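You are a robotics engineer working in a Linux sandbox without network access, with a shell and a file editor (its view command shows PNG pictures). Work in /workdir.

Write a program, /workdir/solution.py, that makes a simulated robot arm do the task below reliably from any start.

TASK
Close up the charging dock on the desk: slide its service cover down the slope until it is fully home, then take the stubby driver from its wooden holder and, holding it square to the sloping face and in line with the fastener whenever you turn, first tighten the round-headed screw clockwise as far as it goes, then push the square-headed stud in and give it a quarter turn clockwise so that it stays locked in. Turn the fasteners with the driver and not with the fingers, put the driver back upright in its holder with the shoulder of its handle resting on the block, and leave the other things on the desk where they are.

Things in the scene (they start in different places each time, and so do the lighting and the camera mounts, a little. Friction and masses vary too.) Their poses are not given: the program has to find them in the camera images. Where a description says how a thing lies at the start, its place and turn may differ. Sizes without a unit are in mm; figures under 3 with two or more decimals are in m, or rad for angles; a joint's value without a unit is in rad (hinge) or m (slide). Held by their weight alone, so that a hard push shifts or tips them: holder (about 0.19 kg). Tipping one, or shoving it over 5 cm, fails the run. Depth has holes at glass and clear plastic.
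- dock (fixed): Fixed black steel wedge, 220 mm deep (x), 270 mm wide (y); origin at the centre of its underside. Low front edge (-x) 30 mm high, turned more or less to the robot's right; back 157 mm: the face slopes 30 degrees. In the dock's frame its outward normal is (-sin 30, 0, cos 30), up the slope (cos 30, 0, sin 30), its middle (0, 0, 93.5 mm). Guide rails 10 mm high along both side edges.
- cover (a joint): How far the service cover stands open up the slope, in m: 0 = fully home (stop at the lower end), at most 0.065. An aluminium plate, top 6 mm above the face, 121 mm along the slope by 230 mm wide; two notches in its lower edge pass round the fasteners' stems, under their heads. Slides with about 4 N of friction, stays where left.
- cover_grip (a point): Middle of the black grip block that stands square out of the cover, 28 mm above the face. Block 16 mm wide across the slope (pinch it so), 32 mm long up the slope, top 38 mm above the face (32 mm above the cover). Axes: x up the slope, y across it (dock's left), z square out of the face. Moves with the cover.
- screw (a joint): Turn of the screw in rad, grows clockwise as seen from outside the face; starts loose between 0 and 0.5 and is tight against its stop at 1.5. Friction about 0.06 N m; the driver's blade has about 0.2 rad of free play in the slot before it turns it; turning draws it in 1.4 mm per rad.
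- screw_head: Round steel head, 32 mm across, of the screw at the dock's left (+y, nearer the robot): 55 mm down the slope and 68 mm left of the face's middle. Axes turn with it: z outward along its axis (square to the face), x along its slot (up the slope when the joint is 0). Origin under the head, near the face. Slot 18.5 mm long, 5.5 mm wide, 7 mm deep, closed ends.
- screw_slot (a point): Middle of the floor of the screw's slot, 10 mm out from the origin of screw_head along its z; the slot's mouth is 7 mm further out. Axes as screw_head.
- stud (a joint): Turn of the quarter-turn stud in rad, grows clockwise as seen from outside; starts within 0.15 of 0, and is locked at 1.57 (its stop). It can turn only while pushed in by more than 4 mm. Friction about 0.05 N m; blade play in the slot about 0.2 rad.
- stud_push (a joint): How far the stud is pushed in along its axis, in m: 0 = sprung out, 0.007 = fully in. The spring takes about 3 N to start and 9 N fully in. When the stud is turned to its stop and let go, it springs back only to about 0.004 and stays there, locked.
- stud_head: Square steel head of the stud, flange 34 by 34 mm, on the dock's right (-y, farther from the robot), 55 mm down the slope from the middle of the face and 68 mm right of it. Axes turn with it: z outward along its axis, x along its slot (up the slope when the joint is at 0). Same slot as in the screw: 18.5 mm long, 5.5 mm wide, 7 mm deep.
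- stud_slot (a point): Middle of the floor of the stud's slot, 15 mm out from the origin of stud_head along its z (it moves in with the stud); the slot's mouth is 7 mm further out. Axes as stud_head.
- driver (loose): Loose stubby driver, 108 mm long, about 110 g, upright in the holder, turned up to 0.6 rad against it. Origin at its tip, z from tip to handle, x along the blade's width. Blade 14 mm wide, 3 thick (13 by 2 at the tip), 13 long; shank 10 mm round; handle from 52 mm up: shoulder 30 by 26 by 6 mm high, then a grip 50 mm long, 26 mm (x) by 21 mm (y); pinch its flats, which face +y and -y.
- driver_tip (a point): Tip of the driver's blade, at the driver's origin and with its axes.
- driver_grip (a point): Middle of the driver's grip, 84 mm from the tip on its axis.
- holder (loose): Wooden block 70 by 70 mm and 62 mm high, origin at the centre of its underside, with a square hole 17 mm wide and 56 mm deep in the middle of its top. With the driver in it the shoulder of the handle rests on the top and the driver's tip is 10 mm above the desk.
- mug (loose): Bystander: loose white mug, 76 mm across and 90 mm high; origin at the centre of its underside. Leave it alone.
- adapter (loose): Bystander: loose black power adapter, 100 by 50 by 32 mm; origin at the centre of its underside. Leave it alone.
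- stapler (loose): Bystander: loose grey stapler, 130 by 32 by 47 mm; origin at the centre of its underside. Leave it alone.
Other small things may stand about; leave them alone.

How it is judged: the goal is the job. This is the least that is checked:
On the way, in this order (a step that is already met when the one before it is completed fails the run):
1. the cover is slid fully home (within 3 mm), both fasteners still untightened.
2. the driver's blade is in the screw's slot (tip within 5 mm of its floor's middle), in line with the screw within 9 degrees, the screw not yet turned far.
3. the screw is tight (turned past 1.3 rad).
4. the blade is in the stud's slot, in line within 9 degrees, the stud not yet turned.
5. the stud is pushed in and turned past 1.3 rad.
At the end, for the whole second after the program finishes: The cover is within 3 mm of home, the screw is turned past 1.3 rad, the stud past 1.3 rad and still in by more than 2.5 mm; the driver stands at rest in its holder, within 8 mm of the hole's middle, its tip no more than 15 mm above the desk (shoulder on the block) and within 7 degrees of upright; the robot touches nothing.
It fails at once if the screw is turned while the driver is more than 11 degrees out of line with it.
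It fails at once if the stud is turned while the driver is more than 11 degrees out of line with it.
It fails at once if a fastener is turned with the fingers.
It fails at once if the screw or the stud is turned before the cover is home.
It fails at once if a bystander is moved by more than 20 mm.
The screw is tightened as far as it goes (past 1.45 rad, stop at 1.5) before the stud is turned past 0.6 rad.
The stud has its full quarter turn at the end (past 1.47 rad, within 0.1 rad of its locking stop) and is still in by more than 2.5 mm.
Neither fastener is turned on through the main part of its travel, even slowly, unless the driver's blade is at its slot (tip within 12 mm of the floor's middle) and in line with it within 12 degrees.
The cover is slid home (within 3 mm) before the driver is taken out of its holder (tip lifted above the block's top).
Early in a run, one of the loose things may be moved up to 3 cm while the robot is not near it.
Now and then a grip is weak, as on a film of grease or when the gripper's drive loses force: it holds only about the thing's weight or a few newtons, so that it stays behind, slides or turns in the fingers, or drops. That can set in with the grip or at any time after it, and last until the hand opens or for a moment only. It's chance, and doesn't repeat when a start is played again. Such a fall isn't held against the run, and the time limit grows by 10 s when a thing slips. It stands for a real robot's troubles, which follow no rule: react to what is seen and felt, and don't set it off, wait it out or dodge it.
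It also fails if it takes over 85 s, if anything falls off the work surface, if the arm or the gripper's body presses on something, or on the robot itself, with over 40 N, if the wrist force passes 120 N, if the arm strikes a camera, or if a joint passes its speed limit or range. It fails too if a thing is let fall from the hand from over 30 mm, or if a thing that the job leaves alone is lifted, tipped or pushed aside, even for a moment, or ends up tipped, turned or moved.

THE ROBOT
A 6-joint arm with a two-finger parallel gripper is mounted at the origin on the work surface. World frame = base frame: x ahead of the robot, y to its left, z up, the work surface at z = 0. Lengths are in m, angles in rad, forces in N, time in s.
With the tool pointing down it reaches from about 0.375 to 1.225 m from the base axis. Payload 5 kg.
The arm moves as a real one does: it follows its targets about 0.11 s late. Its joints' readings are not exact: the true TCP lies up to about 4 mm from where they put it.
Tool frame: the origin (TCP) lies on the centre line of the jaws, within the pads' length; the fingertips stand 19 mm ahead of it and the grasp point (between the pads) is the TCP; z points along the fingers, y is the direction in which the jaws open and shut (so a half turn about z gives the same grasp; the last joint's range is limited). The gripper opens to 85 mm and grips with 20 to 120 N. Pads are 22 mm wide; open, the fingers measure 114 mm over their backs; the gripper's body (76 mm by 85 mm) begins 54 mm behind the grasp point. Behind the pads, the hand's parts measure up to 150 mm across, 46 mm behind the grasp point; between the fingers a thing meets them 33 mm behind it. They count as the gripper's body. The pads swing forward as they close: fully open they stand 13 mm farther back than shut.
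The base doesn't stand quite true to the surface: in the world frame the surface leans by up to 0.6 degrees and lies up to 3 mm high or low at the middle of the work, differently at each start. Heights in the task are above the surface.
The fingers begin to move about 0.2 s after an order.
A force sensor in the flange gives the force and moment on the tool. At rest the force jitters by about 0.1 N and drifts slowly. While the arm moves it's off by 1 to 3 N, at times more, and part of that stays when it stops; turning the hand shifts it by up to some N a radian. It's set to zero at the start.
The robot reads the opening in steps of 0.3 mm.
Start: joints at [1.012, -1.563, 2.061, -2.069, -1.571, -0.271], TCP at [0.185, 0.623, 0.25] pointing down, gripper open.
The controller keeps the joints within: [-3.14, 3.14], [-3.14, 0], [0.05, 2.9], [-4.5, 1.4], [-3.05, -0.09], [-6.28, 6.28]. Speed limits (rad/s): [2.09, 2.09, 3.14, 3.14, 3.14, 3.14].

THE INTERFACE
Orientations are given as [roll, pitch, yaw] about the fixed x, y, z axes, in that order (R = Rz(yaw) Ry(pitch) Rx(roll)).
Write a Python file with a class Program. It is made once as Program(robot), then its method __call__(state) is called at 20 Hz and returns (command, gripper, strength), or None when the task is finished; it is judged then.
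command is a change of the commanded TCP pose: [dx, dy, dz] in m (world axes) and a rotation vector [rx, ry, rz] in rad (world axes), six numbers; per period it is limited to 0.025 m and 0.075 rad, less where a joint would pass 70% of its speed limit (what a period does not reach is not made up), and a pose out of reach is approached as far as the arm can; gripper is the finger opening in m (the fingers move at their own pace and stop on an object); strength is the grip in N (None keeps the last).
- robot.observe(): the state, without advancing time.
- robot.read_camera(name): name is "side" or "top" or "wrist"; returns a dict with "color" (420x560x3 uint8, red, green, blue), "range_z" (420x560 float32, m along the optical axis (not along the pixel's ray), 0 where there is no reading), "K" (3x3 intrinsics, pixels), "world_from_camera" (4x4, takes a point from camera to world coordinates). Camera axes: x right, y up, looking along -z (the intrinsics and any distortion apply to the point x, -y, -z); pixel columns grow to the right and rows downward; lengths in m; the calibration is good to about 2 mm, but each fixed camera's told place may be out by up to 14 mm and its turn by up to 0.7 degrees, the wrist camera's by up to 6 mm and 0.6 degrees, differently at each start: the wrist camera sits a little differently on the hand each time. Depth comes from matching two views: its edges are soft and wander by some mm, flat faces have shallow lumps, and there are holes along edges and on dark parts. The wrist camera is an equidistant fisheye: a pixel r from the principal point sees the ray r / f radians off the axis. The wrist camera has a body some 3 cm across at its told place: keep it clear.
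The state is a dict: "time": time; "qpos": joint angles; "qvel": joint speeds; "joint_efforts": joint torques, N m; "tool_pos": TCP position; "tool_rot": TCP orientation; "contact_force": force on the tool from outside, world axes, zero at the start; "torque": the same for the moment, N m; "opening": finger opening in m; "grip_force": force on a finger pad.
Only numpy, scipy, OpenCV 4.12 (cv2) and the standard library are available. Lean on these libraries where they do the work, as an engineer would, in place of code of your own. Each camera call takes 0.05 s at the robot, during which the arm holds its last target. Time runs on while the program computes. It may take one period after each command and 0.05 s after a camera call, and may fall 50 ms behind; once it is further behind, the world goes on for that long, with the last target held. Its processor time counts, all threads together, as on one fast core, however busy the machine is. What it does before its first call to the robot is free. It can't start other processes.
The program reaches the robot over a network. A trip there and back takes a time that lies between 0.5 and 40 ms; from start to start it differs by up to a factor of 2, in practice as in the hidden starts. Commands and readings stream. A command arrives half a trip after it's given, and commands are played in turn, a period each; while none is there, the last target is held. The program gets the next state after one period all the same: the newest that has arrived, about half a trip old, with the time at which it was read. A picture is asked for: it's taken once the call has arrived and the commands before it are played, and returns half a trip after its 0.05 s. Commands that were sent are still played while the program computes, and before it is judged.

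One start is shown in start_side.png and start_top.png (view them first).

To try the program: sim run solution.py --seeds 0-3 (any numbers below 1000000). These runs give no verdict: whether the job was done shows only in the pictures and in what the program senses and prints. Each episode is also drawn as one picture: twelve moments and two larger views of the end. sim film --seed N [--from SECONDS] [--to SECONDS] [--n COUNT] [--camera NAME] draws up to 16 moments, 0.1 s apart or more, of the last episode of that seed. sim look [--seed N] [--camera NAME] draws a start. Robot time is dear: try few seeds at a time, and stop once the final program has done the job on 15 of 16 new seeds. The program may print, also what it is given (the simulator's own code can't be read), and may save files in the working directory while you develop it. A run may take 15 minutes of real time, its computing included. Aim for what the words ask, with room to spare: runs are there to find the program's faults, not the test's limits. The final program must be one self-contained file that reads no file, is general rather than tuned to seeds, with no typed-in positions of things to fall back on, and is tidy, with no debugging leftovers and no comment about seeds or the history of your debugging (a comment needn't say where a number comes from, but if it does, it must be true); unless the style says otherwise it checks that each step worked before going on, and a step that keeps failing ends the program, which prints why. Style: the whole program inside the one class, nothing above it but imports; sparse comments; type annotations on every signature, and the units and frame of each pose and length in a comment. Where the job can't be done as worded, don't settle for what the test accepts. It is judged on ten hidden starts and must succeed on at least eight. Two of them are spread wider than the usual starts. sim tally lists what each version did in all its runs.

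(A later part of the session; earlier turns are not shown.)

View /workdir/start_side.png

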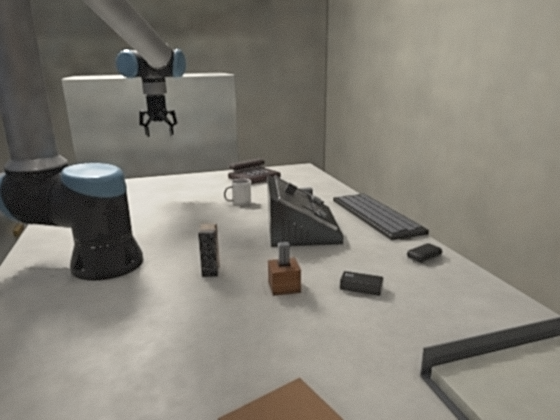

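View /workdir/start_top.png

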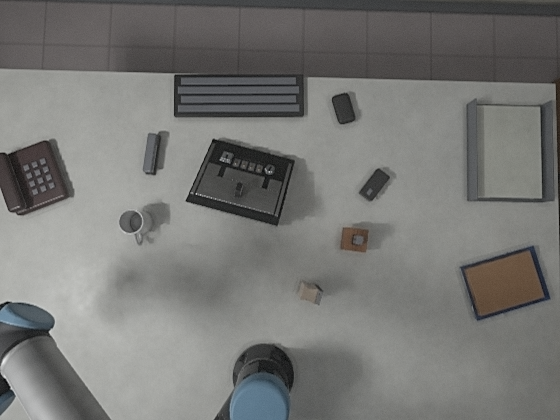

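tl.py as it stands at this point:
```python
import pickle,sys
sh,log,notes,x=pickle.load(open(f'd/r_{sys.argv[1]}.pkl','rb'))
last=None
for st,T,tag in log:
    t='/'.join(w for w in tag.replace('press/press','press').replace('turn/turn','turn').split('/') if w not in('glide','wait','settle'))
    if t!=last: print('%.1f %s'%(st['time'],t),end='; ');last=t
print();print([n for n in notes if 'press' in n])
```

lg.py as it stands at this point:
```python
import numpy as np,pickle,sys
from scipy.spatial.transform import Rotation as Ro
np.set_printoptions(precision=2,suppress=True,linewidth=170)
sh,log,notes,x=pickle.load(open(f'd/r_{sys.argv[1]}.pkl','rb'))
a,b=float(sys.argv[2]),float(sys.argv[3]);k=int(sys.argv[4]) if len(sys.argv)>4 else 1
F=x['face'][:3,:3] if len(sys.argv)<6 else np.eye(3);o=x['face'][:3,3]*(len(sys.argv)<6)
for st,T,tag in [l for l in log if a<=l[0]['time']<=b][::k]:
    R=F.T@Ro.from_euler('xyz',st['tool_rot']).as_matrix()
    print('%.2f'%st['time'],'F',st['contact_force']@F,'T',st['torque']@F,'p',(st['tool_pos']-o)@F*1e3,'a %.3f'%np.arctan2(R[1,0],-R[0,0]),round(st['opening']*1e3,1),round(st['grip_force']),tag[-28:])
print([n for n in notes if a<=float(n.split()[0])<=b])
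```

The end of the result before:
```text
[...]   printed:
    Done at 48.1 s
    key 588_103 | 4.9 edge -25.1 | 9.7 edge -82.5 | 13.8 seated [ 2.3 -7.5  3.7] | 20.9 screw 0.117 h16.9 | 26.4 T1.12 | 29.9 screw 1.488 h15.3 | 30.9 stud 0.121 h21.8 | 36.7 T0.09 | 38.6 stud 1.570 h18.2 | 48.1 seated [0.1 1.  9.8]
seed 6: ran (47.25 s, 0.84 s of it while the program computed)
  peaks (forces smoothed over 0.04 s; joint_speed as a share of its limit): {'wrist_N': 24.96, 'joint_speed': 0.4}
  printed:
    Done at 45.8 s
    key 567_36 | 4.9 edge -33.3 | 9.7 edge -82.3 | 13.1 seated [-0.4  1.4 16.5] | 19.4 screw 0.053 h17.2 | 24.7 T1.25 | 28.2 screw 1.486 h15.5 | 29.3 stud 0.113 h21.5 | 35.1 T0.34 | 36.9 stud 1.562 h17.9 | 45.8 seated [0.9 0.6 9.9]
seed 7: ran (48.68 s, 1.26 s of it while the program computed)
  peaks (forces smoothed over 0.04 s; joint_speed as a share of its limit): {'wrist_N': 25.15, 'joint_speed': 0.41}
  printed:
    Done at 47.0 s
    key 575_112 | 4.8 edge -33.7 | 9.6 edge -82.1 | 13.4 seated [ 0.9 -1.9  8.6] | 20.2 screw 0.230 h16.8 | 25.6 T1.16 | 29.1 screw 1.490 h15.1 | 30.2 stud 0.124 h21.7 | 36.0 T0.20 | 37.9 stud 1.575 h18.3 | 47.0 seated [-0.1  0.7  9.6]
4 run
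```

```bash
cd /workdir; python3 tl.py 588_103; python3 lg.py 588_103 25.2 27.5 2;python3 lg.py 588_103 35.8 37.6 1; python3 lg.py 588_103 43.5 46.6 2 w; ls -t pics | head -4
```

```text
0.0 calibrate/go; 4.9 close_cover/go; 6.1 close_cover/press; 6.9 close_cover/pinch; 7.5 close_cover/press; 9.7 close_cover/release; 10.2 close_cover; 10.6 take_driver/view_driver/travel; 13.2 take_driver/view_driver/go; 13.8 take_driver/go; 15.2 take_driver/press; 16.1 take_driver/pinch; 16.6 take_driver; 17.5 fasten/travel; 20.1 fasten/go; 20.9 fasten/drive/go; 21.6 fasten/drive/press; 22.9 fasten/drive/turn; 26.4 fasten/drive/withdraw; 28.0 fasten/go; 30.9 fasten/drive/go; 31.7 fasten/drive/press; 33.8 fasten/drive/turn; 36.7 fasten/drive/withdraw; 37.8 fasten/go; 38.6 return_driver/stow; 38.9 return_driver/stow/travel; 41.8 return_driver/stow; 42.0 return_driver/stow/go; 43.8 return_driver/stow/press; 46.0 return_driver/stow/release; 46.5 return_driver/stow; 47.0 return_driver/view_driver/go; 48.1 ; 
['6.9 #press False 35.0 35.0', '8.8 #press False 53.9 53.9', '9.7 #press True 7.0 3.0', '16.1 #press False 50.0 50.0', '22.9 #press True 13.0 9.4', '33.8 #press True 21.0 16.7', '44.7 #press False 24.0 24.0', '45.5 #press False 33.0 33.0', '46.0 #press True 6.0 2.5']
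25.20 F [-6.85  6.67 12.72] T [0.09 0.9  0.45] p [-56.11  68.11  95.57] a 1.743 19.9 99 fasten/drive/turn/turn
25.35 F [-5.77  5.77 12.92] T [0.01 0.72 0.53] p [-56.1   68.08  95.54] a 1.846 19.9 99 fasten/drive/turn/turn
25.45 F [-4.76  6.2  13.91] T [-0.    0.57  0.57] p [-56.11  68.06  95.52] a 1.912 19.9 99 fasten/drive/turn/turn
25.55 F [-3.99  6.29 14.38] T [-0.    0.47  0.58] p [-56.11  68.06  95.5 ] a 1.952 19.9 99 fasten/drive/turn/turn
25.65 F [-4.23  6.03 14.87] T [-0.01  0.4   0.59] p [-56.12  68.06  95.5 ] a 1.985 19.9 99 fasten/drive/turn/turn
25.81 F [-3.21  6.78 15.29] T [-0.01  0.32  0.63] p [-56.13  68.05  95.48] a 2.020 19.9 100 fasten/drive/turn/turn
25.91 F [-3.72  6.18 12.28] T [-0.03  0.43  0.63] p [-56.13  68.05  95.49] a 2.046 19.9 99 fasten/drive/turn/turn
26.01 F [-4.65  6.69 14.07] T [0.18 0.67 0.64] p [-56.13  68.09  95.33] a 2.075 19.9 100 fasten/drive/turn/turn
26.11 F [-4.14  9.78 14.36] T [1.19 0.79 0.64] p [-56.17  68.19  95.34] a 2.105 19.9 100 fasten/drive/turn/turn
26.21 F [-3.02  9.43 14.84] T [1.17 0.67 0.68] p [-56.18  68.26  95.33] a 2.135 19.9 100 fasten/drive/turn/turn
26.31 F [-3.59  9.19 14.6 ] T [1.03 0.55 0.69] p [-56.17  68.25  95.31] a 2.165 19.9 100 fasten/drive/turn/turn
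26.41 F [-3.11  7.5  15.6 ] T [0.53 0.31 0.81] p [-56.18  68.25  95.31] a 2.193 19.9 100 fasten/drive/withdraw/glide
26.51 F [-2.72  7.27 15.2 ] T [0.49 0.41 0.67] p [-56.16  68.13  95.29] a 2.184 19.9 100 fasten/drive/withdraw/glide
26.61 F [-2.81  6.33 15.14] T [0.47 0.41 0.57] p [-56.15  68.15  95.3 ] a 2.165 19.9 100 fasten/drive/withdraw/glide
26.71 F [-3.37  9.58 14.93] T [0.95 0.49 0.28] p [-56.17  68.23  95.3 ] a 2.112 19.9 100 fasten/drive/withdraw/glide
26.81 F [-3.1   8.32 14.48] T [ 0.44  0.45 -0.02] p [-56.16  68.19  95.31] a 2.015 19.9 100 fasten/drive/withdraw/glide
26.91 F [-4.65  7.03 15.49] T [ 0.47  0.58 -0.24] p [-56.17  68.19  95.3 ] a 1.895 19.9 100 fasten/drive/withdraw/glide
27.01 F [-5.94  6.73 14.42] T [ 0.52  0.82 -0.36] p [-56.19  68.18  95.31] a 1.782 19.9 100 fasten/drive/withdraw/glide
27.11 F [-7.34  7.41 14.92] T [ 0.54  1.14 -0.41] p [-56.23  68.22  95.31] a 1.707 19.9 100 fasten/drive/withdraw/glide
27.21 F [-7.28  6.81 14.08] T [ 0.49  1.43 -0.43] p [-56.27  68.21  95.32] a 1.675 19.9 99 fasten/drive/withdraw/glide
27.31 F [-8.91  7.19 10.  ] T [ 0.46  1.83 -0.43] p [-56.24  68.21  95.41] a 1.667 19.9 99 fasten/drive/withdraw/glide
27.41 F [-9.79  7.33  0.77] T [ 0.39  1.98 -0.42] p [-55.93  68.22  95.99] a 1.665 19.9 98 fasten/drive/withdraw/glide
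['25.2 #held (array([-0.0072,  0.    ,  1.1868]), np.float64(-0.5))', '25.6 #held (array([0.1869, 0.    , 1.1684]), np.float64(-0.5))', '26.4 T1.12']
35.82 F [-10.17   6.54   9.52] T [ 0.1   1.98 -0.38] p [-54.89 -67.59  93.55] a 1.528 19.9 99 fasten/drive/turn/turn
35.87 F [-9.78  6.32  9.61] T [ 0.12  1.97 -0.37] p [-54.88 -67.58  93.55] a 1.569 19.9 99 fasten/drive/turn/turn
35.92 F [-9.72  5.74  9.64] T [ 0.12  1.98 -0.38] p [-54.89 -67.57  93.54] a 1.611 19.9 99 fasten/drive/turn/turn
35.97 F [-9.62  6.62  9.97] T [ 0.11  1.95 -0.36] p [-54.88 -67.58  93.55] a 1.644 19.9 99 fasten/drive/turn/turn
36.02 F [-9.84  6.13  9.36] T [ 0.12  1.97 -0.37] p [-54.88 -67.59  93.55] a 1.667 19.9 99 fasten/drive/turn/turn
36.07 F [-9.65  5.43  9.12] T [ 0.12  1.97 -0.36] p [-54.88 -67.58  93.55] a 1.686 19.9 99 fasten/drive/turn/turn
36.12 F [-9.86  6.06  9.54] T [ 0.13  1.96 -0.36] p [-54.88 -67.58  93.55] a 1.703 19.9 99 fasten/drive/turn/turn
36.17 F [-9.44  6.29  9.07] T [ 0.13  1.97 -0.36] p [-54.88 -67.58  93.56] a 1.718 19.9 99 fasten/drive/turn/turn
36.22 F [-9.3   6.9   9.95] T [ 0.13  1.95 -0.36] p [-54.88 -67.59  93.55] a 1.734 19.9 99 fasten/drive/turn/turn
36.27 F [-8.97  6.35  9.54] T [ 0.12  1.94 -0.35] p [-54.88 -67.58  93.55] a 1.749 19.9 99 fasten/drive/turn/turn
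36.32 F [-8.85  6.18 10.05] T [ 0.13  1.94 -0.34] p [-54.88 -67.59  93.55] a 1.764 19.9 99 fasten/drive/turn/turn
36.37 F [-8.9   7.04  9.55] T [ 0.15  1.92 -0.35] p [-54.89 -67.58  93.55] a 1.779 19.9 99 fasten/drive/turn/turn
36.42 F [-9.37  6.62  9.28] T [ 0.16  1.93 -0.35] p [-54.89 -67.58  93.56] a 1.794 19.9 99 fasten/drive/turn/turn
36.47 F [-8.81  6.68  9.56] T [ 0.14  1.93 -0.34] p [-54.88 -67.59  93.55] a 1.809 19.9 99 fasten/drive/turn/turn
36.52 F [-8.47  7.   10.  ] T [ 0.21  1.97 -0.34] p [-54.88 -67.59  93.56] a 1.824 19.9 99 fasten/drive/turn/turn
36.57 F [-8.41  7.04  9.37] T [ 0.29  1.96 -0.31] p [-54.89 -67.58  93.54] a 1.839 19.9 99 fasten/drive/turn/turn
36.62 F [-8.02  7.53  9.51] T [ 0.34  1.93 -0.28] p [-54.89 -67.57  93.55] a 1.854 19.9 99 fasten/drive/turn/turn
36.67 F [-8.86  7.55  9.48] T [ 0.38  1.94 -0.24] p [-54.89 -67.56  93.56] a 1.869 19.9 99 fasten/drive/turn/turn
36.72 F [-7.89  8.11  9.33] T [ 0.44  1.93 -0.21] p [-54.88 -67.55  93.55] a 1.884 19.9 99 fasten/drive/withdraw
36.77 F [-8.55  8.04  9.22] T [ 0.52  1.91 -0.2 ] p [-54.89 -67.53  93.55] a 1.897 19.9 99 fasten/drive/withdraw/glide
36.82 F [-8.55  8.57  9.7 ] T [ 0.56  1.91 -0.23] p [-54.89 -67.53  93.56] a 1.895 19.9 99 fasten/drive/withdraw/glide
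36.87 F [-8.2   7.87  9.45] T [ 0.59  1.91 -0.27] p [-54.9  -67.52  93.56] a 1.887 19.9 99 fasten/drive/withdraw/glide
36.92 F [-8.25  8.15  9.8 ] T [ 0.52  1.9  -0.29] p [-54.9  -67.51  93.55] a 1.875 19.9 99 fasten/drive/withdraw/glide
36.97 F [-8.5   7.34  9.4 ] T [ 0.44  1.92 -0.32] p [-54.89 -67.53  93.55] a 1.857 19.9 99 fasten/drive/withdraw/glide
37.02 F [-8.63  7.83  9.64] T [ 0.45  1.95 -0.34] p [-54.89 -67.53  93.55] a 1.839 19.9 99 fasten/drive/withdraw/glide
37.07 F [-8.56  7.31  9.44] T [ 0.39  1.94 -0.35] p [-54.89 -67.53  93.55] a 1.826 19.9 99 fasten/drive/withdraw/glide
37.12 F [-9.04  7.39  9.05] T [ 0.39  2.   -0.35] p [-54.89 -67.53  93.58] a 1.819 19.9 99 fasten/drive/withdraw/glide
37.17 F [-8.76  7.46  8.73] T [ 0.4   2.08 -0.36] p [-54.88 -67.51  93.72] a 1.816 19.9 99 fasten/drive/withdraw/glide
37.22 F [-8.74  7.34  8.51] T [ 0.4   2.05 -0.36] p [-54.86 -67.51  94.17] a 1.815 19.9 99 fasten/drive/withdraw/glide
37.27 F [-9.17  7.88  6.9 ] T [ 0.41  2.15 -0.36] p [-54.84 -67.5   95.06] a 1.814 19.9 99 fasten/drive/withdraw/glide
37.32 F [-9.99  7.44  1.27] T [ 0.38  2.35 -0.36] p [-54.82 -67.49  96.51] a 1.814 19.9 98 fasten/drive/withdraw/glide
37.37 F [-11.78   7.46  -1.16] T [ 0.42  2.78 -0.37] p [-54.72 -67.44  98.21] a 1.814 19.9 98 fasten/drive/withdraw/glide
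37.42 F [-7.79  7.61  1.19] T [ 0.43  1.74 -0.4 ] p [-54.69 -67.43 100.6 ] a 1.814 19.9 98 fasten/drive/withdraw/glide
37.47 F [-8.5   7.39  1.14] T [ 0.45  1.85 -0.42] p [-54.61 -67.44 103.38] a 1.814 19.9 98 fasten/drive/withdraw/glide
37.52 F [-8.66  7.44  2.05] T [ 0.44  1.83 -0.41] p [-54.6  -67.45 106.39] a 1.813 19.9 98 fasten/drive/withdraw/glide
37.57 F [-9.56  7.89  1.01] T [ 0.44  1.83 -0.41] p [-54.61 -67.45 109.46] a 1.813 19.9 98 fasten/drive/withdraw/glide
['36.7 T0.09']
43.52 F [ 5.48 -5.95  0.08] T [-0.37 -0.31 -0.3 ] p [ 306.34 -370.15  160.79] a -1.983 19.9 98 return_driver/stow/go/glide
43.62 F [ 5.03 -7.11 -2.79] T [-0.35 -0.31 -0.3 ] p [ 306.17 -369.6   151.59] a -1.983 19.9 98 return_driver/stow/go/settle
43.73 F [ 4.96 -5.97 -1.23] T [-0.39 -0.32 -0.31] p [ 306.14 -369.48  148.62] a -1.983 19.9 98 return_driver/stow/go/settle
43.83 F [ 5.12 -6.29 -1.  ] T [-0.38 -0.31 -0.31] p [ 306.18 -369.61  148.2 ] a -1.983 19.9 98 turn_driver/stow/press/press
43.92 F [ 4.79 -6.61  0.05] T [-0.39 -0.31 -0.31] p [ 306.25 -369.73  147.41] a -1.983 19.9 98 turn_driver/stow/press/press
44.02 F [ 4.63 -5.99 -0.91] T [-0.38 -0.32 -0.31] p [ 306.25 -369.68  144.25] a -1.983 19.9 98 turn_driver/stow/press/press
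44.12 F [ 4.76 -7.09 -0.71] T [-0.38 -0.33 -0.32] p [ 306.23 -369.56  140.31] a -1.983 19.9 98 turn_driver/stow/press/press
44.23 F [ 5.39 -6.81 -1.  ] T [-0.38 -0.33 -0.32] p [ 306.24 -369.49  136.34] a -1.983 19.9 98 turn_driver/stow/press/press
44.33 F [ 4.91 -7.37 -0.09] T [-0.37 -0.34 -0.32] p [ 306.24 -369.43  132.35] a -1.983 19.9 98 turn_driver/stow/press/press
44.42 F [ 4.41 -7.15 -1.24] T [-0.39 -0.32 -0.31] p [ 306.25 -369.37  128.35] a -1.983 19.9 98 turn_driver/stow/press/press
44.52 F [ 4.76 -6.35 -1.74] T [-0.37 -0.31 -0.3 ] p [ 306.22 -369.22  125.15] a -1.983 19.9 98 turn_driver/stow/press/press
44.62 F [ 4.93 -6.28 -0.52] T [-0.37 -0.32 -0.3 ] p [ 306.22 -369.22  124.29] a -1.983 19.9 98 turn_driver/stow/press/press
44.78 F [ 5.14 -6.58  0.15] T [-0.36 -0.33 -0.3 ] p [ 306.26 -369.31  124.06] a -1.983 19.9 98 turn_driver/stow/press/press
44.88 F [ 4.55 -6.07  0.34] T [-0.38 -0.31 -0.3 ] p [ 306.33 -369.4   120.59] a -1.983 19.9 98 turn_driver/stow/press/press
44.98 F [ 4.06 -6.11 -0.83] T [-0.37 -0.31 -0.31] p [ 306.31 -369.22  114.53] a -1.983 19.9 98 turn_driver/stow/press/press
45.08 F [ 4.87 -5.5  -1.  ] T [-0.36 -0.31 -0.29] p [ 306.3  -369.08  107.99] a -1.983 19.9 98 turn_driver/stow/press/press
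45.18 F [ 3.94 -6.36 -0.95] T [-0.36 -0.32 -0.3 ] p [ 306.3  -368.97  101.4 ] a -1.983 19.9 98 turn_driver/stow/press/press
45.28 F [ 5.35 -6.72 -2.62] T [-0.39 -0.33 -0.31] p [ 306.3  -368.83   94.93] a -1.983 19.9 98 turn_driver/stow/press/press
45.38 F [ 5.15 -6.55 -0.84] T [-0.38 -0.31 -0.3 ] p [ 306.25 -368.63   91.82] a -1.983 19.9 98 turn_driver/stow/press/press
45.48 F [ 4.68 -6.13 -1.03] T [-0.39 -0.31 -0.3 ] p [ 306.28 -368.72   91.29] a -1.983 19.9 98 turn_driver/stow/press/press
45.58 F [ 5.05 -6.37 -0.78] T [-0.38 -0.32 -0.31] p [ 306.31 -368.78   91.05] a -1.983 19.9 98 turn_driver/stow/press/press
45.68 F [ 5.35 -6.92 -1.14] T [-0.37 -0.31 -0.3 ] p [ 306.32 -368.78   90.26] a -1.983 19.9 98 turn_driver/stow/press/press
45.78 F [ 5.11 -6.8  -1.01] T [-0.39 -0.33 -0.32] p [ 306.32 -368.75   89.28] a -1.983 19.9 98 turn_driver/stow/press/press
45.88 F [ 4.47 -3.5  15.27] T [ 0.72  0.03 -0.3 ] p [ 306.47 -369.19   88.77] a -1.983 19.9 100 driver/stow/press/press/wait
45.98 F [ 4.86 -6.82  1.91] T [-0.51 -0.36 -0.3 ] p [ 306.45 -369.14   88.9 ] a -1.983 19.9 99 driver/stow/press/press/wait
46.13 F [ 4.73 -6.59  1.5 ] T [-0.5  -0.36 -0.3 ] p [ 306.39 -368.98   88.91] a -1.983 19.9 99 return_driver/stow/release
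46.23 F [ 4.94 -6.65  1.41] T [-0.5  -0.36 -0.3 ] p [ 306.38 -368.97   88.9 ] a -1.983 19.9 99 return_driver/stow/release
46.33 F [ 5.07 -6.4   0.42] T [-0.37 -0.31 -0.3 ] p [ 306.36 -368.88   88.84] a -1.983 25.8 0 return_driver/stow/release
46.43 F [ 4.8  -6.35  0.49] T [-0.38 -0.31 -0.31] p [ 306.35 -368.85   88.81] a -1.983 40.8 0 return_driver/stow/release
46.53 F [ 4.73 -6.77  0.36] T [-0.38 -0.31 -0.3 ] p [ 306.35 -368.84   88.82] a -1.983 44.9 0 return_driver/stow/glide
['44.7 #press False 24.0 24.0', '44.7 #held (array([0.0729, 0.    , 1.1385]), np.float64(-1.1))', '45.5 #press False 33.0 33.0', '46.0 #press True 6.0 2.5', '46.0 #held (array([0.0931, 0.    , 1.1944]), np.float64(-0.7))']
film_17_7.png
film_17_6.png
film_17_5.png
film_17_4.png
```

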